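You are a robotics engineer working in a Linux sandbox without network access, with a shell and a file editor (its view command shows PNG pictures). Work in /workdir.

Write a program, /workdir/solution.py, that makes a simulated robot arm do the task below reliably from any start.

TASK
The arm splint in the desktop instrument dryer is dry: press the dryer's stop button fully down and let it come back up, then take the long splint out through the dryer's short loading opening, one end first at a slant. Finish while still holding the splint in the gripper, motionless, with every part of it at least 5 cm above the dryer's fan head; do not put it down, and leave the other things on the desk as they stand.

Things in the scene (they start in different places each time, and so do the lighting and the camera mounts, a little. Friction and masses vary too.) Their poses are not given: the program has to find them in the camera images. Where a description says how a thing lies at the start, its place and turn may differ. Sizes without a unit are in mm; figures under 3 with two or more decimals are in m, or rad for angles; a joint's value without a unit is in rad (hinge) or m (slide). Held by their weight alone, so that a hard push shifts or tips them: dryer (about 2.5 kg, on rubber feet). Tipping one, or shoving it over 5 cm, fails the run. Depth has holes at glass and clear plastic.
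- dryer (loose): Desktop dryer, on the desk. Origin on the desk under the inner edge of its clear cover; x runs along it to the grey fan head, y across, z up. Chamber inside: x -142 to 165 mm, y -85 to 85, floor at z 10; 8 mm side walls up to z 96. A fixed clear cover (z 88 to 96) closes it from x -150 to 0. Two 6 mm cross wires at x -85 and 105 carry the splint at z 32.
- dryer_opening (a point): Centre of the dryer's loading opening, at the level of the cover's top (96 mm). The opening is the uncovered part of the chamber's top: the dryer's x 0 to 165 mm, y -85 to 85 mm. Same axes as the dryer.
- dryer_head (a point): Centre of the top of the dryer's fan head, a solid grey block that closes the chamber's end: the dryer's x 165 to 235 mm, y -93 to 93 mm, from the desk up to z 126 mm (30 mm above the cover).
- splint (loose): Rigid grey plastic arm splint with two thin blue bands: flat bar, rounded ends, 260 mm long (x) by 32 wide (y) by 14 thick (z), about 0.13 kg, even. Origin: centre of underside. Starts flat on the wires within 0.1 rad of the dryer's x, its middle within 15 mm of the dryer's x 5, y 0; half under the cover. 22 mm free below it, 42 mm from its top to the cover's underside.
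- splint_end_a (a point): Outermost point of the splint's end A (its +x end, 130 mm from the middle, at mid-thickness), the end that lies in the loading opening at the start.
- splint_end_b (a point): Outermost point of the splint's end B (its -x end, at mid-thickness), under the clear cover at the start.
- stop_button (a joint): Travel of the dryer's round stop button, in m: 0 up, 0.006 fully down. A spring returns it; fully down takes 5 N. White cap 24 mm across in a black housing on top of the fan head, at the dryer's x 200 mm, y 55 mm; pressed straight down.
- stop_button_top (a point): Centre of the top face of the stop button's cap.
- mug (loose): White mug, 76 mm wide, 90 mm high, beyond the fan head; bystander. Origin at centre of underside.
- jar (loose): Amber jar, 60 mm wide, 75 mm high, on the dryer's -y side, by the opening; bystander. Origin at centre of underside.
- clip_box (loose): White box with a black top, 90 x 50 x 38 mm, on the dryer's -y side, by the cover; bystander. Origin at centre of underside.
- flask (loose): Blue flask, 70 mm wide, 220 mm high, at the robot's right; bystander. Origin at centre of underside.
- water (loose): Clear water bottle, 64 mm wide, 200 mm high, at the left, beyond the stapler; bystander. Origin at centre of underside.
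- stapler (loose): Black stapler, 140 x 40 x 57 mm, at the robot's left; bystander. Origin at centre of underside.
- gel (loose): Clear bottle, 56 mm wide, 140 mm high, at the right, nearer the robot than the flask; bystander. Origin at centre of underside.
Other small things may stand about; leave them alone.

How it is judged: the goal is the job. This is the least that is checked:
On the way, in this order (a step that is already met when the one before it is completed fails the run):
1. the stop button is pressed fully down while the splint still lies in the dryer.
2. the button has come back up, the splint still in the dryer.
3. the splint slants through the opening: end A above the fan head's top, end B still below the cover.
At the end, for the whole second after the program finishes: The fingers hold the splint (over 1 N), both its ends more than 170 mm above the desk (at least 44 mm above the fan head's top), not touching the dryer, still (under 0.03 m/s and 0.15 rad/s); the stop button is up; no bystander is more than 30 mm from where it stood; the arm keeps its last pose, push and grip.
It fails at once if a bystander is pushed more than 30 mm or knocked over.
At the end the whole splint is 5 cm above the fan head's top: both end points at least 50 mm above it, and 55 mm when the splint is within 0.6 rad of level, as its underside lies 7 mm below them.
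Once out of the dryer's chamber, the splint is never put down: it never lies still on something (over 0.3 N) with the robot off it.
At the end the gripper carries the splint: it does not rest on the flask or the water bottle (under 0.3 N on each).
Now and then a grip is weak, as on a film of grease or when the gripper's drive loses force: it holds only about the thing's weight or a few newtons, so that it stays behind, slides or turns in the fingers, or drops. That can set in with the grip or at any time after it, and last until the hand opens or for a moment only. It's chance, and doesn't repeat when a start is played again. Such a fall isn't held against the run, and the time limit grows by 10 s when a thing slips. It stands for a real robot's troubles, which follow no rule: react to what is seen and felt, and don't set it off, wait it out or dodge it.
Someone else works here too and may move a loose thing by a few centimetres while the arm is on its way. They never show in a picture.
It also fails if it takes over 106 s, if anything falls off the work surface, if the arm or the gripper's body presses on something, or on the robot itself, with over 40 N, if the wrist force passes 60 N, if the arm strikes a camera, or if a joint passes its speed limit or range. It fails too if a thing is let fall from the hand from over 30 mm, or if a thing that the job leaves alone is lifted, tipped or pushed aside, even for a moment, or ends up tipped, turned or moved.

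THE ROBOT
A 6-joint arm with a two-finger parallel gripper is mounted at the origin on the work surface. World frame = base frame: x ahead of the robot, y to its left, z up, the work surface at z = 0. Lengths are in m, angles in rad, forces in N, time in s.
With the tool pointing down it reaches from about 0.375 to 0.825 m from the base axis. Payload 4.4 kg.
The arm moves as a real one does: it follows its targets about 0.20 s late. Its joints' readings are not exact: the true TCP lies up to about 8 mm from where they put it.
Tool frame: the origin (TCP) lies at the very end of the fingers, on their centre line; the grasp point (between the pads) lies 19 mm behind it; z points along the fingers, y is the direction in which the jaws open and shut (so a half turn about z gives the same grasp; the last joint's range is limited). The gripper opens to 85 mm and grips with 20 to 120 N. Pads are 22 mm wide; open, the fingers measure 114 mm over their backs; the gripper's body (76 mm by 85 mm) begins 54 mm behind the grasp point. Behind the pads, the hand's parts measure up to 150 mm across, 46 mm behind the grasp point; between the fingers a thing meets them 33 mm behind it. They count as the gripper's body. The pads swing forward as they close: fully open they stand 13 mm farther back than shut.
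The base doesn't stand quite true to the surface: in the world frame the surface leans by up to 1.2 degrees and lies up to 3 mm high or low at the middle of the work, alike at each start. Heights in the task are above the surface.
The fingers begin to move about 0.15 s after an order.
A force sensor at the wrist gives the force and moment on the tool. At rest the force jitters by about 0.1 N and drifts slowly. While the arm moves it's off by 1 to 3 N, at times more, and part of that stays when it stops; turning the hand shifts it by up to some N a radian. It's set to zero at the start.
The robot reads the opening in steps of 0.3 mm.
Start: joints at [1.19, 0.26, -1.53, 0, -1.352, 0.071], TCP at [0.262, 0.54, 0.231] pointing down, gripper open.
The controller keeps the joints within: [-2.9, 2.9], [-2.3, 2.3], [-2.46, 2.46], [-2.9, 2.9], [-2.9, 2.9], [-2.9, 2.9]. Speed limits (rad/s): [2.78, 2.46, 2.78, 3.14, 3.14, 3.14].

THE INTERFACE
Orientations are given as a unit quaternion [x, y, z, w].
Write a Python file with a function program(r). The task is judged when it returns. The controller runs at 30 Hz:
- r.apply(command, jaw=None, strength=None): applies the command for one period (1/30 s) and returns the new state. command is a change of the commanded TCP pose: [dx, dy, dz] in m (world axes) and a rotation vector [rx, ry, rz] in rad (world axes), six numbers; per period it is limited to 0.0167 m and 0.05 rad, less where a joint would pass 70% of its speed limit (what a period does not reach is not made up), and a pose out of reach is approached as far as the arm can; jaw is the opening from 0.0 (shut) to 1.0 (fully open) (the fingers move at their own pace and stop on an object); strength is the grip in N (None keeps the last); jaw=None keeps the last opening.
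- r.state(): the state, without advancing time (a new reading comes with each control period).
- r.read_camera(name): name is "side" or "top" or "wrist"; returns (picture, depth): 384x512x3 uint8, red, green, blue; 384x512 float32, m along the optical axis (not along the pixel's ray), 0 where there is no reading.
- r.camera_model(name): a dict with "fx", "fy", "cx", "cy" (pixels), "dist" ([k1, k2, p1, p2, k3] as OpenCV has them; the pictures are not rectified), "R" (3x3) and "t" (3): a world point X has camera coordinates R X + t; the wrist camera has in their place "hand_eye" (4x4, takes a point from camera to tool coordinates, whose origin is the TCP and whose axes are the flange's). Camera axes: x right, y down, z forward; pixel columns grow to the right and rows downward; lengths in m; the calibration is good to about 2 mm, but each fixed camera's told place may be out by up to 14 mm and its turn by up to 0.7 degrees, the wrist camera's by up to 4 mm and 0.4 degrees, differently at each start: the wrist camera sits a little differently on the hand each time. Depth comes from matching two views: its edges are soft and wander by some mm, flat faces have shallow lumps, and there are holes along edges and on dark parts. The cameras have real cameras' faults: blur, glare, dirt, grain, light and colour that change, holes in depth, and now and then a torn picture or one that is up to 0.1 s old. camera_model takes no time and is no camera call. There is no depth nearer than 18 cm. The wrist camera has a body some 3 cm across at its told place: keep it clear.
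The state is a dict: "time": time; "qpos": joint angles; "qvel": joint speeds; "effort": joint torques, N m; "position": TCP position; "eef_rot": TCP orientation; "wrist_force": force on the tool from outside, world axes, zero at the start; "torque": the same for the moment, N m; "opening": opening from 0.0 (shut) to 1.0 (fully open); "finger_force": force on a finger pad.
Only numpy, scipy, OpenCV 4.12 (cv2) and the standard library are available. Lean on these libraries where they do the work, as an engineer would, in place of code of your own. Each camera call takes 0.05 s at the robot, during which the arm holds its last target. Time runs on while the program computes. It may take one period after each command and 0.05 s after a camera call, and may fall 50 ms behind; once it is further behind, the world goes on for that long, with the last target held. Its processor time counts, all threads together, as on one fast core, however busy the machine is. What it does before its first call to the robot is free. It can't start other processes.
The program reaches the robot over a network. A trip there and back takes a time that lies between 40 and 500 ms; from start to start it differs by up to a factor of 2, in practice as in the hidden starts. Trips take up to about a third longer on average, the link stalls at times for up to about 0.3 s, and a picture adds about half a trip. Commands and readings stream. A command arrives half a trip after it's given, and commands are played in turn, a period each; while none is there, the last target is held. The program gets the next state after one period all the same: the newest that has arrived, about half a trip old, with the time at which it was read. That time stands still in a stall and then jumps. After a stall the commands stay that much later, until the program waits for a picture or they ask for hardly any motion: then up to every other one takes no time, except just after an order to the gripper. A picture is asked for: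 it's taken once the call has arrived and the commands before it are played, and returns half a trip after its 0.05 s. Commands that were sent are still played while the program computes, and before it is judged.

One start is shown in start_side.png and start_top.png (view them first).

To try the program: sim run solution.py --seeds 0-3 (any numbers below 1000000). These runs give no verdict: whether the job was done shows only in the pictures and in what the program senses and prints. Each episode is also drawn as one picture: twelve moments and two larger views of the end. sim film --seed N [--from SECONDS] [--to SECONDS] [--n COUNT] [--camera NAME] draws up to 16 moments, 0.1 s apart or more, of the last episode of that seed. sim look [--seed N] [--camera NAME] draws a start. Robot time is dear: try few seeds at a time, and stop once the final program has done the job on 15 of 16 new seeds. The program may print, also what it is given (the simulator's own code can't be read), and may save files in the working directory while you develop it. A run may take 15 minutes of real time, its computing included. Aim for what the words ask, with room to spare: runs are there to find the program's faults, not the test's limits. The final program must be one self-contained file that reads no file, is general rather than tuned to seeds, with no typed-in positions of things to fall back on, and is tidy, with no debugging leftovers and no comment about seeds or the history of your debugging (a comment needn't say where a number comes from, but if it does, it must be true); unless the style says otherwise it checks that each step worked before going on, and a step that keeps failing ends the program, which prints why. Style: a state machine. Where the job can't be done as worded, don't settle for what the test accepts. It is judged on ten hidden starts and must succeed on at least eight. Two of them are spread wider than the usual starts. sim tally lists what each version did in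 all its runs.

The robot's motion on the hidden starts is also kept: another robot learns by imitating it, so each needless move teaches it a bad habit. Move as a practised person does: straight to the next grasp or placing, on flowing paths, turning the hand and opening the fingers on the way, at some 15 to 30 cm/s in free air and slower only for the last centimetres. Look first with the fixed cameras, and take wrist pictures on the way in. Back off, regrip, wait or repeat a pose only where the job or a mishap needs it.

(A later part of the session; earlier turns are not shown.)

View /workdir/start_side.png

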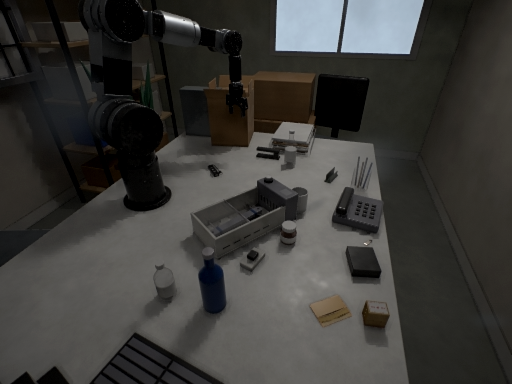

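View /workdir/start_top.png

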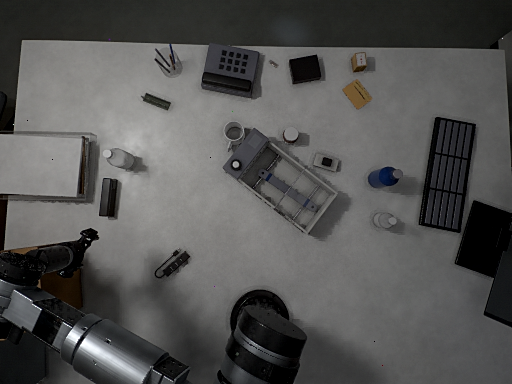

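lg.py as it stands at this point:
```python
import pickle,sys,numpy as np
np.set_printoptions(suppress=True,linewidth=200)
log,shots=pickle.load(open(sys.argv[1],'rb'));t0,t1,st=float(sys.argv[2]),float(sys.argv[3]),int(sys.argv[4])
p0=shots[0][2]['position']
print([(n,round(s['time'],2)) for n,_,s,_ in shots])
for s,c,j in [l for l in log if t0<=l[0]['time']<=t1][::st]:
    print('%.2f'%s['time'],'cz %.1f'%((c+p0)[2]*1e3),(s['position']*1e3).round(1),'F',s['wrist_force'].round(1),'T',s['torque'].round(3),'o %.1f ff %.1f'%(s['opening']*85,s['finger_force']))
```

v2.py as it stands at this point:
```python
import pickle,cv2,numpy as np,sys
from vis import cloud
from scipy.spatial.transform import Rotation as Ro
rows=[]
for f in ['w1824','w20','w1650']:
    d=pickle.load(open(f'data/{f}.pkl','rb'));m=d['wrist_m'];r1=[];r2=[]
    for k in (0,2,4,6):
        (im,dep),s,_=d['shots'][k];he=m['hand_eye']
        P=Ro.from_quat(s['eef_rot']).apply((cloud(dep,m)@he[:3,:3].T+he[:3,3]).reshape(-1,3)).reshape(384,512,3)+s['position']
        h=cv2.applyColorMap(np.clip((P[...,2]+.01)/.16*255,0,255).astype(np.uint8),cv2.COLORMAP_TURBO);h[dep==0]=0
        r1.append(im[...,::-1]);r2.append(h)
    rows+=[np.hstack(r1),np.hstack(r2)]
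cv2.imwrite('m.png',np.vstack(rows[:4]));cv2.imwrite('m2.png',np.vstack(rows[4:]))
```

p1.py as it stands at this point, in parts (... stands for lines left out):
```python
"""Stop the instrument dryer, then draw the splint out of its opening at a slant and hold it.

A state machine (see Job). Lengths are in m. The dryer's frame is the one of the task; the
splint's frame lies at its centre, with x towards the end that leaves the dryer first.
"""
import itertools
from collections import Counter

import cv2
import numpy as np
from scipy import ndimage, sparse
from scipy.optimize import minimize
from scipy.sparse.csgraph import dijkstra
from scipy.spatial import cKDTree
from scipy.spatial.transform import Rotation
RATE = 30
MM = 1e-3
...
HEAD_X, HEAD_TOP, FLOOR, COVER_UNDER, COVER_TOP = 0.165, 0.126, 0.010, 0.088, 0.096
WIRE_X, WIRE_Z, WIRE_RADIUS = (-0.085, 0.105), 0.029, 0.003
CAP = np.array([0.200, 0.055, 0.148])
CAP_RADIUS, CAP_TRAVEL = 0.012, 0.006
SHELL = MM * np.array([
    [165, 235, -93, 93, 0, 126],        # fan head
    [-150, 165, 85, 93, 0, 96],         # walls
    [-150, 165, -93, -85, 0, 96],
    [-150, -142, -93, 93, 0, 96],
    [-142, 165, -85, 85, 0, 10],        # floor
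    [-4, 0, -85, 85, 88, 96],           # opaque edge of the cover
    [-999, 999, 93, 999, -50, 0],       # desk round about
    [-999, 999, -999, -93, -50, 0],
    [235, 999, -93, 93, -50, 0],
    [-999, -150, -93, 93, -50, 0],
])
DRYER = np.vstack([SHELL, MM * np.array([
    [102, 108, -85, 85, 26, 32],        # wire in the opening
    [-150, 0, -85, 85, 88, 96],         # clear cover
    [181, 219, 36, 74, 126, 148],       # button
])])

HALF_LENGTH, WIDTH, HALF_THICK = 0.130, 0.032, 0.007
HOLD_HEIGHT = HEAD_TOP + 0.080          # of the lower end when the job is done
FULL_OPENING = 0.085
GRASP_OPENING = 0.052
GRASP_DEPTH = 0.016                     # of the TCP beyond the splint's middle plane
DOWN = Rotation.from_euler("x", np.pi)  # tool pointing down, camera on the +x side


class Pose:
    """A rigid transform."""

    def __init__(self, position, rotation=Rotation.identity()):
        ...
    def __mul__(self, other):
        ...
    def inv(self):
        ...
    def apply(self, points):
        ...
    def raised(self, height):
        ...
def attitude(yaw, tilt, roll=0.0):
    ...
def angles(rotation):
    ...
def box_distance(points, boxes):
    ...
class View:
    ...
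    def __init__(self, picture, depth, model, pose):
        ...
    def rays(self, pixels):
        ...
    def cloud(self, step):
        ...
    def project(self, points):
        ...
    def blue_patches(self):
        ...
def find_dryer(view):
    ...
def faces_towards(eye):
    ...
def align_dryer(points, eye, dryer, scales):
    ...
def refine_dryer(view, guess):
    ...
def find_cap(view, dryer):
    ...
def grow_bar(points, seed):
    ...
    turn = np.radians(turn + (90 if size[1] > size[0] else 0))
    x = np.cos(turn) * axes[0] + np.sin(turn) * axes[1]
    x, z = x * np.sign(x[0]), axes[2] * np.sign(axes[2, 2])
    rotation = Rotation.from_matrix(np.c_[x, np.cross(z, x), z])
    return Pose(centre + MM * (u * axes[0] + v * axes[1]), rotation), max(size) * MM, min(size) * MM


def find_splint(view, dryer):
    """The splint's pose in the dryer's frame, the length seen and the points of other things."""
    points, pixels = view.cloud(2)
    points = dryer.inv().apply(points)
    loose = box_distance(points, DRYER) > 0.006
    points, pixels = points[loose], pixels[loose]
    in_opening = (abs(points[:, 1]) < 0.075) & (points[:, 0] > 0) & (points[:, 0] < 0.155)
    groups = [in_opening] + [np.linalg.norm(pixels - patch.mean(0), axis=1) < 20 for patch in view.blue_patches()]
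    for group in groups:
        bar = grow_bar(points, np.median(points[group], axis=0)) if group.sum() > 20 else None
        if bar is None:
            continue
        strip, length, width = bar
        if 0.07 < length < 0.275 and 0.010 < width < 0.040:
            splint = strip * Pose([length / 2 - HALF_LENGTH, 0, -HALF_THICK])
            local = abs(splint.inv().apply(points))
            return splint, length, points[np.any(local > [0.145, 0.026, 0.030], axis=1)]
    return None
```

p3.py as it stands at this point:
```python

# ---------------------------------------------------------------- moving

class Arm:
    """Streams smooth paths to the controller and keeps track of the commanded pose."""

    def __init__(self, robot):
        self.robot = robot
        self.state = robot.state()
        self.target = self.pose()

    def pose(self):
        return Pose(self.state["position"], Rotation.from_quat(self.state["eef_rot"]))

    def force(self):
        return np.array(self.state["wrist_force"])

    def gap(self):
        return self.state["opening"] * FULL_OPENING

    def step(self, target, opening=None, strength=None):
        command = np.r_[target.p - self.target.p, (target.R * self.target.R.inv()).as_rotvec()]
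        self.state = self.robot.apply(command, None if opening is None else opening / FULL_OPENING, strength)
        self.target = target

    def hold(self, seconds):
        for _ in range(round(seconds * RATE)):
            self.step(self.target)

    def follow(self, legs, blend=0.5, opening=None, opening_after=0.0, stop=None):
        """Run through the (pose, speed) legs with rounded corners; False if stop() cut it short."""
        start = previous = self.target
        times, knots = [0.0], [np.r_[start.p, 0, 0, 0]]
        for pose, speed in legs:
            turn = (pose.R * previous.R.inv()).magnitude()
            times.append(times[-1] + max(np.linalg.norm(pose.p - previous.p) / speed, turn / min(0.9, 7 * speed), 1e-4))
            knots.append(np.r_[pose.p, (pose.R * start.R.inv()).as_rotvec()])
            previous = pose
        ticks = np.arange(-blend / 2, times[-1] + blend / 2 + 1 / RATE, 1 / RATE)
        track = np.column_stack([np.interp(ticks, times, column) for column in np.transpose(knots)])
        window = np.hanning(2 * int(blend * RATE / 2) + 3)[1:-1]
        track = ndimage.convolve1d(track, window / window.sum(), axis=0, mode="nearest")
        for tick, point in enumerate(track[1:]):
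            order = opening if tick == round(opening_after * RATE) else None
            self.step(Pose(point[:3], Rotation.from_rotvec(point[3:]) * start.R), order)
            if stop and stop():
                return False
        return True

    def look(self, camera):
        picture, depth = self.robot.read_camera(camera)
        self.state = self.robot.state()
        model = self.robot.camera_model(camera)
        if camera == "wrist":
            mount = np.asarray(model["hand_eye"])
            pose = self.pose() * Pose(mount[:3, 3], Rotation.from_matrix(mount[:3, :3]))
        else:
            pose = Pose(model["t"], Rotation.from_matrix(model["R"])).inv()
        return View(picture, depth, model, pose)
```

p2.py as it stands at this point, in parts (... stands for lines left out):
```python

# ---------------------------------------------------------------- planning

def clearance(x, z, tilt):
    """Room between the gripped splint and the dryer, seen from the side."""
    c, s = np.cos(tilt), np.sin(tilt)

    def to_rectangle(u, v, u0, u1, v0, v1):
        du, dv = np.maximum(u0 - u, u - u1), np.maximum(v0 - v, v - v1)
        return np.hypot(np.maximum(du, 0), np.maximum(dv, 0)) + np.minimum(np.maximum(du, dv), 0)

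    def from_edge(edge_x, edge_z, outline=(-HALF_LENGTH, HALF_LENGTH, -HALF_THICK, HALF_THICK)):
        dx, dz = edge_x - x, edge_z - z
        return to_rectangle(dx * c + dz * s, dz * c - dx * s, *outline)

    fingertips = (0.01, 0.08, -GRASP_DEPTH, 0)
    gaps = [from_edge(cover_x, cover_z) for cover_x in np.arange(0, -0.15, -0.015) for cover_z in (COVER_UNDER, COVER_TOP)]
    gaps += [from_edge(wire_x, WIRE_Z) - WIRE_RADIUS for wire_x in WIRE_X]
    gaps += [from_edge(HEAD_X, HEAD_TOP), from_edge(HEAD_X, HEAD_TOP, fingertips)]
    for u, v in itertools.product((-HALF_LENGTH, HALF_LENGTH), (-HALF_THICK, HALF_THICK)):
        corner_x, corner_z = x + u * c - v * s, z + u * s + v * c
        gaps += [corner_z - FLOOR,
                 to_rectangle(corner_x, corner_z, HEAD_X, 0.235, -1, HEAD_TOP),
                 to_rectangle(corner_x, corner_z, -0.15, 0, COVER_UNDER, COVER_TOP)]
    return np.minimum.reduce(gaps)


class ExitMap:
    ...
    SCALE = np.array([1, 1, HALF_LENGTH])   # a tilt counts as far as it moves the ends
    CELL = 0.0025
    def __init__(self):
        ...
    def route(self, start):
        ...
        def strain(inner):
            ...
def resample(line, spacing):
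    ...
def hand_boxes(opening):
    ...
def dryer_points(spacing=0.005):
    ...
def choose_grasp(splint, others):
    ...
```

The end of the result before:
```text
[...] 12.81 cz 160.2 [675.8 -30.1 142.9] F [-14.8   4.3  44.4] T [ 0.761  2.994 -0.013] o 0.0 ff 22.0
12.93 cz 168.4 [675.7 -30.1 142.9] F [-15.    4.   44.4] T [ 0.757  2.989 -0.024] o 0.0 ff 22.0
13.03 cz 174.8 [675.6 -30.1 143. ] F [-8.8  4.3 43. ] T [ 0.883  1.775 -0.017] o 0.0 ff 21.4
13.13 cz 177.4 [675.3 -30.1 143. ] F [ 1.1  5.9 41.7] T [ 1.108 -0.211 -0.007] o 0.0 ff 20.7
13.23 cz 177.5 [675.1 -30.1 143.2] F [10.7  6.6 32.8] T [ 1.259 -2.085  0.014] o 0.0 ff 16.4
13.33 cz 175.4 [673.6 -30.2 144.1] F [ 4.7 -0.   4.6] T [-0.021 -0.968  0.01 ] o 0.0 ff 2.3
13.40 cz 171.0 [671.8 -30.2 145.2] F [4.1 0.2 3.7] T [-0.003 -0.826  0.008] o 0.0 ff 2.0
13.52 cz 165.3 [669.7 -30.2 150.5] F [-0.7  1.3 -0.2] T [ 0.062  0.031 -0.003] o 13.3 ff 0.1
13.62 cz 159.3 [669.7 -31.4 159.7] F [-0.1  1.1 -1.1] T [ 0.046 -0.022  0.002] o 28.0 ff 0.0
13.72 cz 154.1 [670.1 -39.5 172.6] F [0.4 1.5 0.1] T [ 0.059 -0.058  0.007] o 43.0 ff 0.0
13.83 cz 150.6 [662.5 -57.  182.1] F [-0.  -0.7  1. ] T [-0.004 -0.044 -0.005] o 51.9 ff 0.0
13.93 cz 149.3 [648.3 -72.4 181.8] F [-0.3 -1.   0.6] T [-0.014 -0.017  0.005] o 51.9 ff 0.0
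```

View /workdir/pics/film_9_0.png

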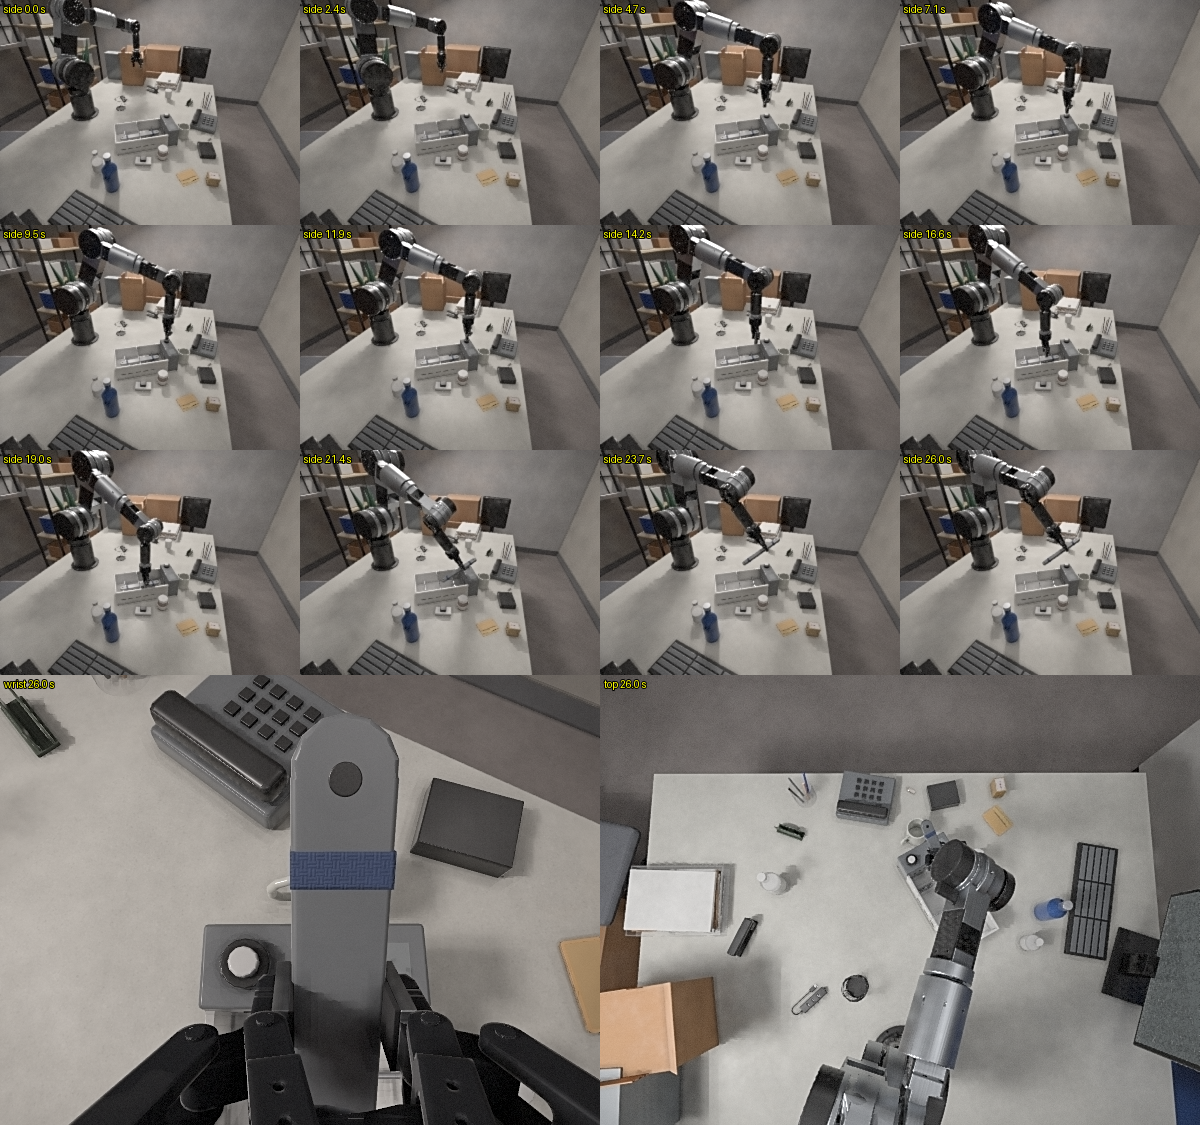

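```bash
cd /workdir; cat > t3.py <<'E'
exec(open('p1.py').read()+open('p2.py').read())
import pickle
def mk(sh):
    n,(im,dep),s,m=sh;T=Pose(s['position'],Rotation.from_quat(s['eef_rot']))
    if n=='wrist': he=m['hand_eye'];P=T*Pose(he[:3,3],Rotation.from_matrix(he[:3,:3]))
    else: P=Pose(m['t'],Rotation.from_matrix(m['R'])).inv()
    return View(im,dep,m,P),T
rows=[]
for f in ('r04acfc85','r04d21b08'):
    log,sh=pickle.load(open(f'data/{f}.pkl','rb'))
    D=find_dryer(mk(sh[0])[0]);v,_=mk(sh[3]);D=refine_dryer(v,D);S,_,_=find_splint(v,D);W=D*S
    def onplane(v,px,P):
        c=P.inv()*v.pose;d=c.R.apply(v.rays(px));return c.p+d*((HALF_THICK-c.p[2])/d[:,2])[:,None]
    for o in v.blue_patches(): q=onplane(v,o,W)*1e3;print('look',q.min(0).round(1),q.max(0).round(1))
    row=[]
    for k in (4,5):
        v,T=mk(sh[k])
        if k==4: inh=T.inv()*W
        im=v.picture[...,::-1].copy()
        for o in v.blue_patches(): q=onplane(v,o,T*inh)*1e3;print(k,q.min(0).round(1),q.max(0).round(1),cv2.minAreaRect(np.float32(q[:,:2])));cv2.polylines(im,[o],True,(0,0,255))
        row.append(im)
    v,T=mk(sh[6]);row.append(v.picture[...,::-1]);P,_=v.cloud(1);L=D.inv().apply(P);L=L[(abs(L[:,1])<.06)]
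    im=np.full((384,512,3),255,np.uint8)
    for x,y,z in L: cv2.circle(im,(int(x*900+200),int(370-z*900)),1,(0,0,0),-1)
    for e in (D.inv()*T*inh).apply([[.13,0,0],[-.13,0,0]]): cv2.circle(im,(int(e[0]*900+200),int(370-e[2]*900)),4,(0,0,255),-1)
    rows.append(np.hstack(row+[im]))
cv2.imwrite('m.png',np.vstack(rows))
E
python3 t3.py; python3 lg.py data/r04acfc85.pkl 16 24 6 | cut -c1-130
```

View /workdir/m.png

```text
look [ 81.  -15.6   7. ] [92.3 15.7  7. ]
4 [ 82.2 -18.5   7. ] [93.5 14.   7. ] ((87.90547943115234, -2.274822235107422), (32.49126052856445, 11.307843208312988), 89.9112319946289)
5 [ 81.9 -18.4   7. ] [93.5 13.3  7. ] ((87.62095642089844, -2.498175621032715), (11.499728202819824, 31.75298500061035), 0.6602424383163452)
look [-88.5 -12.8   7. ] [-78.8  17.3   7. ]
look [ 80.1 -16.4   7. ] [93.1 16.5  7. ]
4 [ 29.1 -12.4   7. ] [35.8 -8.   7. ] ((32.444480895996094, -10.205402374267578), (7.482234954833984, 3.1038005352020264), 15.395552635192871)
4 [ 80.5 -14.7   7. ] [92.5 18.2  7. ] ((86.51844787597656, 1.7579832077026367), (11.944159507751465, 32.9519157409668), 0.007977982982993126)
5 [ 35.2 -78.    7. ] [ 43.2 -70.4   7. ] ((39.128780364990234, -74.02534484863281), (10.534883499145508, 4.547064304351807), 25.673837661743164)
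5 [ 41.9 -11.9   7. ] [57.1 16.   7. ] ((49.43056106567383, 2.245574951171875), (28.020219802856445, 14.499156951904297), 87.38591003417969)
5 [ 79.8 -14.2   7. ] [93.2 17.9  7. ] ((86.50222778320312, 1.8546562194824219), (13.41573429107666, 32.06153106689453), 0.018248040229082108)
5 [ 88.5 -80.7   7. ] [100.8 -69.8   7. ] ((95.33763122558594, -76.29673767089844), (16.15485382080078, 4.823207855224609), 40.020301818847656)
5 [122.8 -69.8   7. ] [140.7 -51.8   7. ] ((131.3505401611328, -61.001983642578125), (3.108035087585449, 24.74148941040039), 44.51894760131836)
[('top', 0.53), ('wrist', 5.2), ('wrist', 11.77), ('wrist', 15.17), ('wrist', 18.32), ('wrist', 22.86), ('side', 23.68)]
16.01 cz 63.4 [ 582.5 -149.   149.7] F [-0.   0.1  0.5] T [ 0.005 -0.005 -0.013] o 51.9 ff 0.0
16.18 cz 42.3 [ 581.6 -148.9  143.9] F [ 0.4 -0.1  0.7] T [-0.004 -0.024 -0.   ] o 51.9 ff 0.0
16.40 cz 29.2 [ 571.  -146.9  115.2] F [-1.  -0.7  0.6] T [ 0.006 -0.009  0.009] o 51.9 ff 0.0
16.60 cz 25.1 [ 563.8 -145.4   81.8] F [-0.4 -0.1  0. ] T [ 0.036  0.005 -0.001] o 51.9 ff 0.0
16.75 cz 25.1 [ 563.3 -145.1   59.8] F [-0.1  0.1  0. ] T [ 0.008  0.    -0.003] o 51.9 ff 0.0
17.01 cz 25.1 [ 563.  -145.    35.7] F [ 0.3 -0.7  0.2] T [-0.009 -0.013 -0.004] o 51.9 ff 0.0
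17.14 cz 25.1 [ 563.7 -145.1   30. ] F [0.3 0.4 0.2] T [ 0.011 -0.011  0.002] o 51.9 ff 0.0
17.39 cz 25.1 [ 564.  -145.2   26.4] F [ 0.3 -0.4 -0.2] T [-0.018 -0.006  0.003] o 42.5 ff 0.0
18.50 cz 25.4 [ 564.2 -145.2   26.5] F [-0.4 -0.7 16.8] T [-0.09   0.073 -0.055] o 30.3 ff 78.6
18.64 cz 33.2 [ 564.2 -145.2   26.5] F [-0.5 -0.7 16.9] T [-0.088  0.057 -0.052] o 30.3 ff 78.6
18.89 cz 51.8 [ 564.2 -145.2   26.5] F [-0.3 -0.5 16.8] T [-0.077  0.061 -0.06 ] o 30.3 ff 78.6
19.09 cz 67.5 [ 564.2 -145.2   26.5] F [-0.4 -0.7 16.6] T [-0.091  0.065 -0.062] o 30.3 ff 78.6
19.27 cz 78.6 [ 564.3 -145.2   26.5] F [-0.4 -0.6 15.8] T [-0.091  0.06  -0.056] o 30.3 ff 78.6
19.48 cz 87.1 [ 565.6 -143.    33.7] F [-0.   0.1 -2.2] T [ 0.035 -0.072  0.001] o 30.3 ff 79.1
19.69 cz 93.6 [ 574.6 -139.8   57.8] F [ 0.1 -0.4 -1.8] T [-0.026  0.035 -0.011] o 30.3 ff 79.1
19.87 cz 102.8 [ 582.6 -138.2   72.9] F [-0.6 -0.9 -1.7] T [-0.091  0.12  -0.004] o 30.3 ff 79.1
20.04 cz 117.3 [ 587.7 -136.6   81.4] F [-0.3 -0.1 -1.1] T [-0.093  0.176 -0.01 ] o 30.3 ff 79.1
20.30 cz 130.2 [ 596.1 -132.7   90.7] F [ 0.1  0.3 -0.8] T [-0.145  0.251 -0.001] o 30.3 ff 79.1
20.47 cz 141.8 [ 604.8 -128.4   96.6] F [-0.2 -0.2 -1.1] T [-0.184  0.303 -0.002] o 30.3 ff 79.1
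20.70 cz 160.1 [ 619.1 -120.7  107.8] F [ 0.6 -0.2 -1.6] T [-0.218  0.343 -0.01 ] o 30.3 ff 79.1
20.81 cz 191.4 [ 623.9 -117.2  112.1] F [-1.5 -0.2 -1.6] T [-0.222  0.453  0.023] o 30.3 ff 79.1
21.07 cz 230.8 [ 655.8 -107.8  140. ] F [ 1.  -0.6 -0.2] T [-0.221  0.345 -0.01 ] o 30.3 ff 79.1
21.29 cz 270.6 [670.6 -95.2 150. ] F [ 0.2  1.1 -1.8] T [-0.216  0.403  0.017] o 30.3 ff 79.1
21.50 cz 289.9 [675.1 -90.3 167. ] F [ 0.2  0.1 -2.6] T [-0.257  0.435 -0.013] o 30.3 ff 79.1
21.67 cz 290.0 [677.8 -90.4 201.6] F [ 0.1  0.5 -1.8] T [-0.268  0.429 -0.026] o 30.3 ff 79.1
21.82 cz 290.0 [679.7 -90.5 237. ] F [ 1.3  0.5 -0.7] T [-0.229  0.392 -0.018] o 30.3 ff 79.1
23.71 cz 290.0 [679.1 -89.9 290.8] F [ 0.1  0.2 -1.2] T [-0.216  0.421 -0.004] o 30.3 ff 79.1
23.87 cz 290.0 [679.1 -90.  290.8] F [-0.   0.3 -1.1] T [-0.235  0.407  0.005] o 30.3 ff 79.1
```

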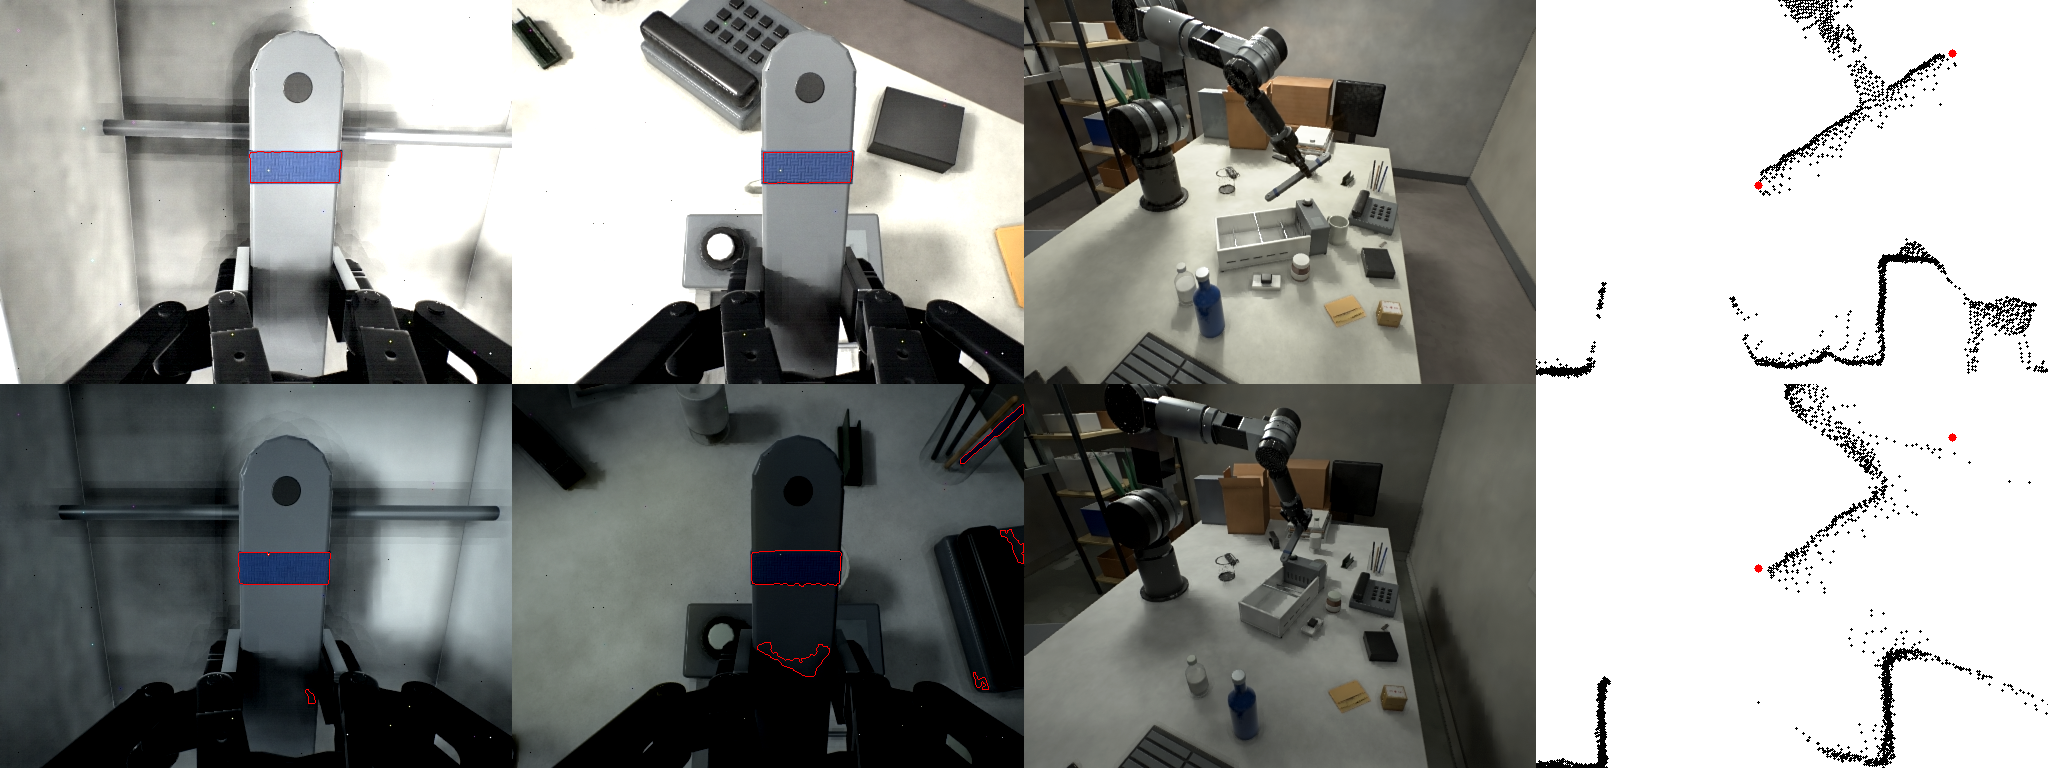

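```bash
cd /workdir; python3 - <<'E'
s=open('p1.py').read()
s=s.replace("import itertools\nfrom collections import Counter\n","import itertools\nfrom collections import Counter\nfrom enum import Enum, auto\n")
s=s.replace("""HOLD_HEIGHT = HEAD_TOP + 0.080          # of the lower end when the job is done
FULL_OPENING = 0.085
GRASP_OPENING = 0.052
""","""BAND_X = 0.087                          # of the blue bands, either side of the splint's centre
HOLD_HEIGHT = HEAD_TOP + 0.090          # of the splint's lower end when the job is done

FULL_OPENING = 0.085
GRASP_OPENING = 0.052
GRIP, HARD_GRIP, WEAK_GRIP = 80, 120, 15    # N
""")
a=s.index("def find_splint")
s=s[:a]+'''def find_splint(view, dryer):
    """The splint's pose and the points of all other loose things, in the dryer's frame; or None."""
    points, pixels = view.cloud(2)
    points = dryer.inv().apply(points)
    loose = box_distance(points, DRYER) > 0.006
    points, pixels = points[loose], pixels[loose]
    in_opening = (abs(points[:, 1]) < 0.075) & (points[:, 0] > 0) & (points[:, 0] < 0.155)
    groups = [in_opening] + [np.linalg.norm(pixels - patch.mean(0), axis=1) < 20 for patch in view.blue_patches()]
    for group in groups:
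        bar = grow_bar(points, np.median(points[group], axis=0)) if group.sum() > 20 else None
        if bar is None:
            continue
        strip, length, width = bar
        if not (0.07 < length < 0.275 and 0.010 < width < 0.040):
            continue
        # Part of it may be hidden: the seen end is the one that keeps the rest out of solid things.
        spine = np.linspace([-HALF_LENGTH, 0, 0], [HALF_LENGTH, 0, 0], 50)
        for end in (1, -1):
            splint = strip * Pose([end * (length / 2 - HALF_LENGTH), 0, -HALF_THICK])
            if box_distance(splint.apply(spine), DRYER).min() > -0.003:
                apart = np.any(abs(splint.inv().apply(points)) > [0.145, 0.026, 0.030], axis=1)
                return splint, points[apart]
    return None


def band_in_place(view, splint):
    """Whether the leading blue band is seen where the splint's pose puts it, at its true size."""
    camera = splint.inv() * view.pose
    for patch in view.blue_patches():
        rays = camera.R.apply(view.rays(patch))
        x, y, _ = (camera.p + rays * ((HALF_THICK - camera.p[2]) / rays[:, 2:])).T
        if abs((x.min() + x.max()) / 2 - BAND_X) < 0.005 and abs(np.ptp(y) - WIDTH) < 0.0025 and abs(y.mean()) < 0.01:
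            return True
    return False


def hangs_low(view, dryer):
    """Whether something reaches down to within 6 cm of the fan head's top, over the opening."""
    x, y, z = dryer.inv().apply(view.cloud(1)[0]).T
    desk = (np.hypot(x, y) < 0.3) & (abs(z) < 0.03)
    z = z - (np.median(z[desk]) if desk.any() else 0)
    return np.sum((abs(y) < 0.04) & (x > -0.05) & (x < 0.15) & (z > HEAD_TOP + 0.02) & (z < HEAD_TOP + 0.06)) > 15


def picture_motion(before, after):
    """How far, in pixels, the sharp edges in front of the fingers moved between two wrist views."""
    a, b = (cv2.GaussianBlur(cv2.cvtColor(v.picture[:300, 180:400], cv2.COLOR_RGB2GRAY), (5, 5), 0)
            for v in (before, after))
    corners = cv2.goodFeaturesToTrack(a, 60, 0.05, 8)
    if corners is None:
        return 0.0
    b = cv2.convertScaleAbs(b, alpha=a.mean() / max(b.mean(), 1))
    tracked, found, _ = cv2.calcOpticalFlowPyrLK(a, b, corners, None)
    shifts = np.linalg.norm(tracked - corners, axis=2)[found > 0]
    return np.percentile(shifts, 85) if len(shifts) else np.inf

'''
open('p1.py','w').write(s)
s=open('p3.py').read()
s=s.replace('''    def step(self''','''    def pad_force(self):
        return self.state["finger_force"]

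    def step(self''')
s=s.replace('''    def look(self, camera):
''','''    def wait_for(self, condition, seconds):
        for _ in range(round(seconds * RATE)):
            self.step(self.target)
            if condition():
                return True
        return False

    def halt(self):
        """Call the target back to where the arm was last seen."""
        self.follow([(self.pose(), 0.3)], blend=0.1)

    def look(self, camera):
''')
s=s.replace('''        model = self.robot.camera_model(camera)
''','''        if np.linalg.norm(self.pose().p - self.target.p) > 0.01:    # the target was out of reach
            self.target = self.pose()
        model = self.robot.camera_model(camera)
''')
open('p3.py','w').write(s)
E
cat > p4.py <<'E'

# ---------------------------------------------------------------- the job

class State(Enum):
    SURVEY = auto()
    FIND_BUTTON = auto()
    PRESS = auto()
    RELEASE = auto()
    FIND_SPLINT = auto()
    REACH = auto()
    GRIP = auto()
    DRAW_OUT = auto()
    CHECK_HOLD = auto()
    SECURE = auto()
    CHECK_SECURED = auto()
    LET_GO = auto()
    SEARCH = auto()
    DONE = auto()


class Job:
    """Each state is the method of its name, which returns the next state."""

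    MAX_VISITS = 6
    SETTLE = 0.25                       # s: the arm's lag, to wait out before a wrist picture
    BUTTON_VIEW = Pose([0.180, 0.055, 0.205], DOWN)
    SPLINT_VIEW = Pose([0.060, 0.0, 0.145], DOWN)
    SEARCH_PLACES = [(0.08, 0), (0.08, 0), (0.08, 0.18), (0.08, -0.18), (-0.12, 0), (0.25, 0)]

    def __init__(self, robot):
        self.exits = ExitMap()
        self.arm = Arm(robot)
        self.visits = Counter()
        self.trouble = ""
        self.dryer = None               # in the world; the poses below are in the dryer's frame
        self.cap = self.splint = self.grasp = None
        self.touch_height = None        # at which the fingertips met the cap
        self.held_gap = None
        self.searched = 0

    def run(self):
        state = State.SURVEY
        while state is not State.DONE:
            self.visits[state] += 1
            if self.visits[state] > self.MAX_VISITS * (2 if state is State.SEARCH else 1):
                print(f"Giving up at {state.name}: {self.trouble}.")
                return
            state = getattr(self, state.name.lower())()
        print("Done: the dryer is stopped and the splint is held above it.")

    def setback(self, trouble, state):
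        self.trouble = trouble
        print(f"{self.arm.state['time']:.1f} s: {trouble}; next {state.name}.")
        return state

    def wrist_view(self):
        self.arm.hold(self.SETTLE)
        return self.arm.look("wrist")

    def update_dryer(self, view):
        dryer = refine_dryer(view, self.dryer)
        self.dryer = dryer or self.dryer
        return dryer is not None

    def pushing(self, limit):
        """A test of whether the wrist force has changed by more than the limit from now on."""
        rest = self.arm.force()
        return lambda: np.linalg.norm(self.arm.force() - rest) > limit

    def lost(self):
        return self.arm.gap() < 0.008

    def survey(self):
        """Find the dryer with the fixed cameras."""
        dryer = find_dryer(self.arm.look("top")) or find_dryer(self.arm.look("side"))
        if dryer is None and self.dryer is None:
            return self.setback("the fixed cameras do not show the dryer", State.SURVEY)
        self.dryer = dryer or self.dryer
        return State.FIND_BUTTON

    def find_button(self):
        """Arch over to the button, shutting the fingers on the way, and take a close look."""
        start, goal = self.arm.target, self.dryer * self.BUTTON_VIEW
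        arch = 0.08 * np.linalg.norm(goal.p - start.p)
        turn = (goal.R * start.R.inv()).as_rotvec()
        path = [Pose(start.p + u * (goal.p - start.p), Rotation.from_rotvec(u * turn) * start.R)
                .raised(arch * np.sin(np.pi * u)) for u in np.linspace(0.1, 1, 10)]
        self.arm.follow([(pose, 0.29) for pose in path], blend=0.7, opening=0)
        view = self.wrist_view()
        if not self.update_dryer(view):
            again = State.FIND_BUTTON if self.visits[State.FIND_BUTTON] % 2 else State.SURVEY
            return self.setback("the wrist camera does not show the dryer", again)
        self.cap = find_cap(view, self.dryer)
        if self.cap is None:
            return self.setback("the button's cap is not in view", State.FIND_BUTTON)
        return State.PRESS

    def press(self):
        """Push the cap to its hard stop.

        The readings come late and the stop is stiff, so the target never leads the last free
        reading by much more than the button's travel, and from there it only creeps.
        """
        arm, top = self.arm, self.dryer * Pose(self.cap, DOWN)
        rest = arm.force()[2]
        arm.follow([(top.raised(0.025), 0.16), (top.raised(0.005), 0.08)], blend=0.35)
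        touched, free_height = False, arm.pose().p[2]
        while arm.force()[2] - rest < 8 and arm.target.p[2] > top.p[2] - 0.016:
            touched = touched or arm.pad_force() > 0.4 or arm.force()[2] - rest > 3.5
            if not touched:
                free_height = arm.pose().p[2]
            safe = min(free_height - CAP_TRAVEL - 0.001, top.p[2] - 0.002)
            drop = np.clip(arm.target.p[2] - safe, 0.0015 / RATE if touched else 0.0003 / RATE, 0.025 / RATE)
            arm.step(arm.target.raised(-drop))
        bottomed = arm.wait_for(lambda: arm.force()[2] - rest > 7, 0.6)
        depth = top.p[2] - arm.pose().p[2]
        if not (bottomed and 0 < depth < 0.013 and free_height - arm.pose().p[2] > 0.004):
            arm.follow([(top.raised(0.03), 0.1)])
            return self.setback("the button did not go down to its stop", State.FIND_BUTTON)
        self.touch_height = arm.pose().p[2] + CAP_TRAVEL
        return State.RELEASE

    def release(self):
        """Let the button up, feeling its spring follow, and swing over to the opening."""
        arm, top = self.arm, self.dryer * Pose(self.cap, DOWN)
        spring = []

        def feel():
            if 0.002 < self.touch_height - arm.pose().p[2] < 0.004:
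                spring.append(arm.pad_force())

        arm.follow([(top.raised(0.003), 0.04), (top.raised(0.022), 0.12),
                    (self.dryer * Pose([0.140, 0.030, 0.176], DOWN), 0.2), (self.dryer * self.SPLINT_VIEW, 0.2)],
                   opening=GRASP_OPENING, opening_after=0.7, stop=feel)
        if spring and max(spring) < 0.2:
            arm.follow([(self.dryer * self.SPLINT_VIEW.raised(0.05), 0.2)])
            return self.setback("the button did not come back up", State.FIND_BUTTON)
        return State.FIND_SPLINT

    def plan_grasp(self, view):
        """Find the splint and a free grasp on it; returns what went wrong, if anything."""
        found = find_splint(view, self.dryer)
        if found is None:
            return "the splint is not in view"
        self.splint, others = found
        pose = self.dryer * self.splint
        if not under_cover(self.splint) and pose.R.apply([1, 0, 0]) @ pose.p < -0.5 * np.linalg.norm(pose.p):
            self.splint = self.splint * Pose([0, 0, 0], attitude(np.pi, 0))     # spares the last joint
        self.grasp = choose_grasp(self.splint, others)
        return None if self.grasp else "there is no room for the hand at the splint"

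    def find_splint(self):
        view = self.wrist_view()
        trouble = self.plan_grasp(view) if self.update_dryer(view) else "the wrist camera does not show the dryer"
        if trouble:
            return self.setback(trouble, State.SEARCH if self.visits[State.FIND_SPLINT] > 1 else State.FIND_SPLINT)
        return State.REACH

    def reach(self):
        """Come in along the fingers until the pads stand either side of the splint."""
        grasp = self.dryer * self.grasp
        lead = np.clip(0.6 * np.linalg.norm(self.arm.target.p - grasp.p), 0.05, 0.12)
        legs = [(grasp * Pose([0, 0, -lead]), 0.18), (grasp * Pose([0, 0, -0.03]), 0.16), (grasp, 0.08)]
        if not self.arm.follow(legs, blend=0.4, stop=self.pushing(10)):
            self.arm.halt()
            return self.setback("the hand met something on its way in", State.LET_GO)
        return State.GRIP

    def grip(self):
        arm = self.arm
        arm.step(arm.target, 0, GRIP)
        firm = arm.wait_for(lambda: arm.pad_force() > 0.7 * GRIP or self.lost(), 1.6)
        if self.lost() or arm.gap() > WIDTH + 0.006:
            return self.setback("the fingers did not close on the splint", State.LET_GO)
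        if not firm:
            arm.step(arm.target, GRASP_OPENING)
            arm.wait_for(lambda: arm.gap() > GRASP_OPENING - 0.004, 1.6)
            return self.setback("the grip is weak", State.GRIP)
        # The pads have squared the splint up with the hand.
        in_hand = self.grasp.inv() * self.splint
        tilt = angles(DOWN * in_hand.R)[1]
        self.splint = self.grasp * Pose(in_hand.p * [1, 0, 1], DOWN * attitude(0, tilt))
        return State.DRAW_OUT

    def draw_out(self):
        """Tilt the splint up past the fan head, draw it from under the cover and lift it."""
        arm, hand = self.arm, self.splint.inv() * self.grasp
        (x, y, z), (yaw, tilt, roll) = self.splint.p, angles(self.splint.R)
        if under_cover(self.splint):
            route = self.exits.route(np.array([x, z, tilt]))
            speeds = np.clip(8 * clearance(*route.T), 0.055, 0.2)
            askew = np.interp(np.arange(len(route)), [2, 16], [1, 0])
            aside = np.interp(np.arange(len(route)), [2, 35], [1, 0])
            poses = [Pose([x, y * b, z], attitude(yaw * a, tilt, roll * a))
                     for (x, z, tilt), a, b in zip(route, askew, aside)]
        else:
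            rise = max(HOLD_HEIGHT + HALF_LENGTH * abs(np.sin(tilt)) - z, 0.04)
            poses, speeds = [self.splint.raised(0.02), self.splint.raised(rise)], [0.08, 0.2]
        snagged = self.pushing(35)
        legs = [(self.dryer * pose * hand, speed) for pose, speed in zip(poses, speeds)]
        if arm.follow(legs, blend=0.3, stop=lambda: self.lost() or snagged()):
            return State.CHECK_HOLD
        if self.lost():
            return self.setback("the splint slipped out of the fingers", State.LET_GO)
        arm.halt()
        return self.setback("the splint is caught", State.LET_GO)

    def check_hold(self):
        view = self.arm.look("wrist")
        if self.lost():
            return self.setback("the splint slipped out of the fingers", State.LET_GO)
        splint = self.arm.pose() * self.grasp.inv() * self.splint
        if self.arm.pad_force() < WEAK_GRIP or not band_in_place(view, splint):
            return self.setback("the splint has moved in the fingers, or the grip is weak", State.SECURE)
        return State.DONE

    def secure(self):
        """Grip harder and go high enough for the splint to hang straight down, over the opening."""
        arm = self.arm
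        arm.step(arm.target, strength=HARD_GRIP)
        tool = self.dryer.inv() * arm.target
        hanging = HALF_LENGTH + abs((self.splint.inv() * self.grasp).p[0])
        height = min(max(HOLD_HEIGHT + hanging - GRASP_DEPTH, tool.p[2] + 0.04), HOLD_HEIGHT + 2 * HALF_LENGTH)
        legs = [(self.dryer * Pose([*tool.p[:2], (tool.p[2] + height) / 2], tool.R), 0.15),
                (self.dryer * Pose([0.1, 0, height], tool.R), 0.15)]
        arm.follow(legs, blend=0.7, stop=self.lost)
        return State.CHECK_SECURED

    def check_secured(self):
        before = self.wrist_view()
        low = hangs_low(self.arm.look("side"), self.dryer)
        after = self.arm.look("wrist")
        if self.lost():
            return self.setback("the splint slipped out of the fingers", State.LET_GO)
        if low:
            return self.setback("the splint hangs too low", State.SECURE)
        if picture_motion(before, after) > 3:
            return self.setback("the splint is still moving in the fingers", State.CHECK_SECURED)
        return State.DONE

    def let_go(self):
        """Open the fingers and back out along them, to look for the splint afresh."""
        arm = self.arm
        arm.step(arm.target, GRASP_OPENING)
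        arm.hold(0.3)
        room = np.clip(0.2 - (self.dryer.inv() * arm.target).p[2], 0, 0.1)
        arm.follow([(arm.target * Pose([0, 0, -room]), 0.15)], blend=0.3)
        self.searched = 0
        return State.SEARCH

    def search(self):
        """Look down on the dryer, then round about it, until the splint is seen close below."""
        place = self.SEARCH_PLACES[self.searched % len(self.SEARCH_PLACES)]
        self.searched += 1
        trouble = self.look_from(Pose([*place, 0.27]))
        if not trouble and not under_cover(self.splint) and np.hypot(*(self.splint.p[:2] - place)) > 0.08:
            over = Pose([*self.splint.p[:2], 0.27], attitude(angles(self.splint.R)[0], 0))
            trouble = self.look_from(over)
        return self.setback(trouble, State.SEARCH) if trouble else State.REACH

    def look_from(self, place):
        goal = self.dryer * place * Pose([0, 0, 0], DOWN)
        radius = np.hypot(*goal.p[:2])
        goal.p[:2] *= np.clip(radius, 0.39, 0.78) / radius
        self.arm.follow([(goal, 0.25)])
        view = self.wrist_view()
        self.update_dryer(view)
        return self.plan_grasp(view)


def program(r):
    Job(r).run()
E
python3 - <<'E'
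s=open('/workdir/p2.py').read()
s=s.replace('''def clearance(''','''def under_cover(splint):
    """Whether the splint's trailing end lies in the chamber, beneath the cover or close by it."""
    x, y, z = splint.apply([-HALF_LENGTH, 0, 0])
    return -0.15 < x < 0.02 and abs(y) < 0.085 and z < COVER_UNDER


def clearance(''',1)
open('/workdir/p2.py','w').write(s)
E
cat >> harness.py <<'E'
_g=Job.plan_grasp
def _pg(s,v):
    o=_g(s,v)
    if s.splint: print('  splint',(s.splint.p*1e3).round(1),angles(s.splint.R).round(2),'grasp',s.grasp and ((s.grasp.p*1e3).round(0),angles(s.grasp.R*DOWN).round(2)))
    return o
Job.plan_grasp=_pg
_u=Job.update_dryer
def _ud(s,v):
    a=s.dryer;o=_u(s,v);print('  dryer',s.dryer.p.round(3),angles(s.dryer.R)[0].round(2),'shift',((a.inv()*s.dryer).apply([.1,0,.1])*1e3-[100,0,100]).round(1));return o
Job.update_dryer=_ud
E
cat > mk.sh <<'E'
cat p1.py p2.py p3.py p4.py > solution.py; cat solution.py harness.py > dev.py
E
sh mk.sh; sim run dev.py --seeds 2-7
```

```text
seed 2: ran (16.04 s, 0.42 s of it while the program computed)
  peaks (forces smoothed over 0.04 s; joint_speed as a share of its limit): {'wrist_N': 16.42, 'joint_speed': 0.22}
  printed:
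      dryer [ 0.529 -0.168  0.002] 0.59 shift [-9.7 13.5  2.3]
      dryer [ 0.527 -0.167  0.001] 0.59 shift [-1.1  1.4 -1. ]
      splint [ 5.   5.8 39. ] [-0.07 -0.    0.  ] grasp (array([50.,  3., 23.]), array([-0.07, -0.  ,  0.  ]))
    Done: the dryer is stopped and the splint is held above it.
    LOG /workdir/data/r03e8aaff.pkl
seed 3: ran (15.93 s, 0.41 s of it while the program computed)
  peaks (forces smoothed over 0.04 s; joint_speed as a share of its limit): {'wrist_N': 18.09, 'joint_speed': 0.22}
  printed:
      dryer [ 0.507 -0.101  0.003] 0.98 shift [14.1  9.7  2.7]
      dryer [ 0.506 -0.101  0.003] 0.98 shift [-0.8  1.4 -0.9]
      splint [-2.3 -0.4 39. ] [-0.06 -0.    0.  ] grasp (array([48., -4., 23.]), array([-0.06, -0.  ,  0.  ]))
    Done: the dryer is stopped and the splint is held above it.
    LOG /workdir/data/r04842ff5.pkl
seed 4: ran (17.37 s, 0.41 s of it while the program computed)
  peaks (forces smoothed over 0.04 s; joint_speed as a share of its limit): {'wrist_N': 16.72, 'joint_speed': 0.22}
  printed:
      dryer [ 0.529 -0.095  0.   ] 0.58 shift [11.2  1.  -0.2]
      dryer [ 0.527 -0.096 -0.001] 0.58 shift [-1.5  1.  -1.2]
      splint [ 6.3 -3.2 39. ] [-0.05  0.    0.  ] grasp (array([46., -5., 23.]), array([-0.05,  0.  ,  0.  ]))
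    Done: the dryer is stopped and the splint is held above it.
    LOG /workdir/data/r045cc89b.pkl
seed 5: ran (16.72 s, 0.42 s of it while the program computed)
  peaks (forces smoothed over 0.04 s; joint_speed as a share of its limit): {'wrist_N': 14.23, 'joint_speed': 0.21}
  printed:
      dryer [ 0.532 -0.036  0.   ] 0.75 shift [12.6  1.1  0. ]
      dryer [ 0.529 -0.036 -0.001] 0.74 shift [-1.9  1.2 -1.4]
      splint [-3.7 -2.4 38.9] [-0.07 -0.    0.01] grasp (array([51., -6., 23.]), array([-0.07, -0.  , -0.  ]))
    Done: the dryer is stopped and the splint is held above it.
    LOG /workdir/data/r05d9a05b.pkl
seed 6: ran (29.59 s, 0.5 s of it while the program computed)
  peaks (forces smoothed over 0.04 s; joint_speed as a share of its limit): {'wrist_N': 24.7, 'joint_speed': 0.33}
  printed:
      dryer [ 0.497 -0.135  0.005] 0.82 shift [16.1  2.1  5. ]
      dryer [ 0.494 -0.134  0.005] 0.82 shift [-1.3  2.1 -1. ]
      splint [10.9  3.4 38.9] [-0.02  0.    0.  ] grasp (array([46.,  3., 23.]), array([-0.02,  0.  , -0.  ]))
    14.1 s: the splint slipped out of the fingers; next LET_GO.
      dryer [ 0.488 -0.137  0.01 ] 0.81 shift [-4.   1.6  3.3]
      splint [ 9.1 10.2 39.2] [ 0.01 -0.    0.  ] grasp (array([49., 11., 23.]), array([ 0.01, -0.  , -0.  ]))
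    24.1 s: the splint has moved in the fingers, or the grip is weak; next SECURE.
    Done: the dryer is stopped and the splint is held above it.
    LOG /workdir/data/r041d80fd.pkl
seed 7: ran (20.76 s, 0.38 s of it while the program computed)
  peaks (forces smoothed over 0.04 s; joint_speed as a share of its limit): {'wrist_N': 28.55, 'joint_speed': 0.2}
  printed:
      dryer [0.552 0.006 0.004] 0.7 shift [6.4 2.5 3.4]
      dryer [0.55  0.005 0.002] 0.7 shift [-2.  1. -2.]
      splint [ 0.5  8.7 38.8] [0.05 0.   0.01] grasp (array([50., 11., 23.]), array([0.05, 0.  , 0.  ]))
    15.8 s: the splint has moved in the fingers, or the grip is weak; next SECURE.
    Done: the dryer is stopped and the splint is held above it.
    LOG /workdir/data/r04926b6d.pkl
seed 2 drawn, picture: /workdir/pics/film_15_2.png
seed 3 drawn, picture: /workdir/pics/film_15_3.png
seed 4 drawn, picture: /workdir/pics/film_15_4.png
seed 5 drawn, picture: /workdir/pics/film_15_5.png
seed 6 drawn, picture: /workdir/pics/film_15_6.png
seed 7 drawn, picture: /workdir/pics/film_15_7.png
6 run
```

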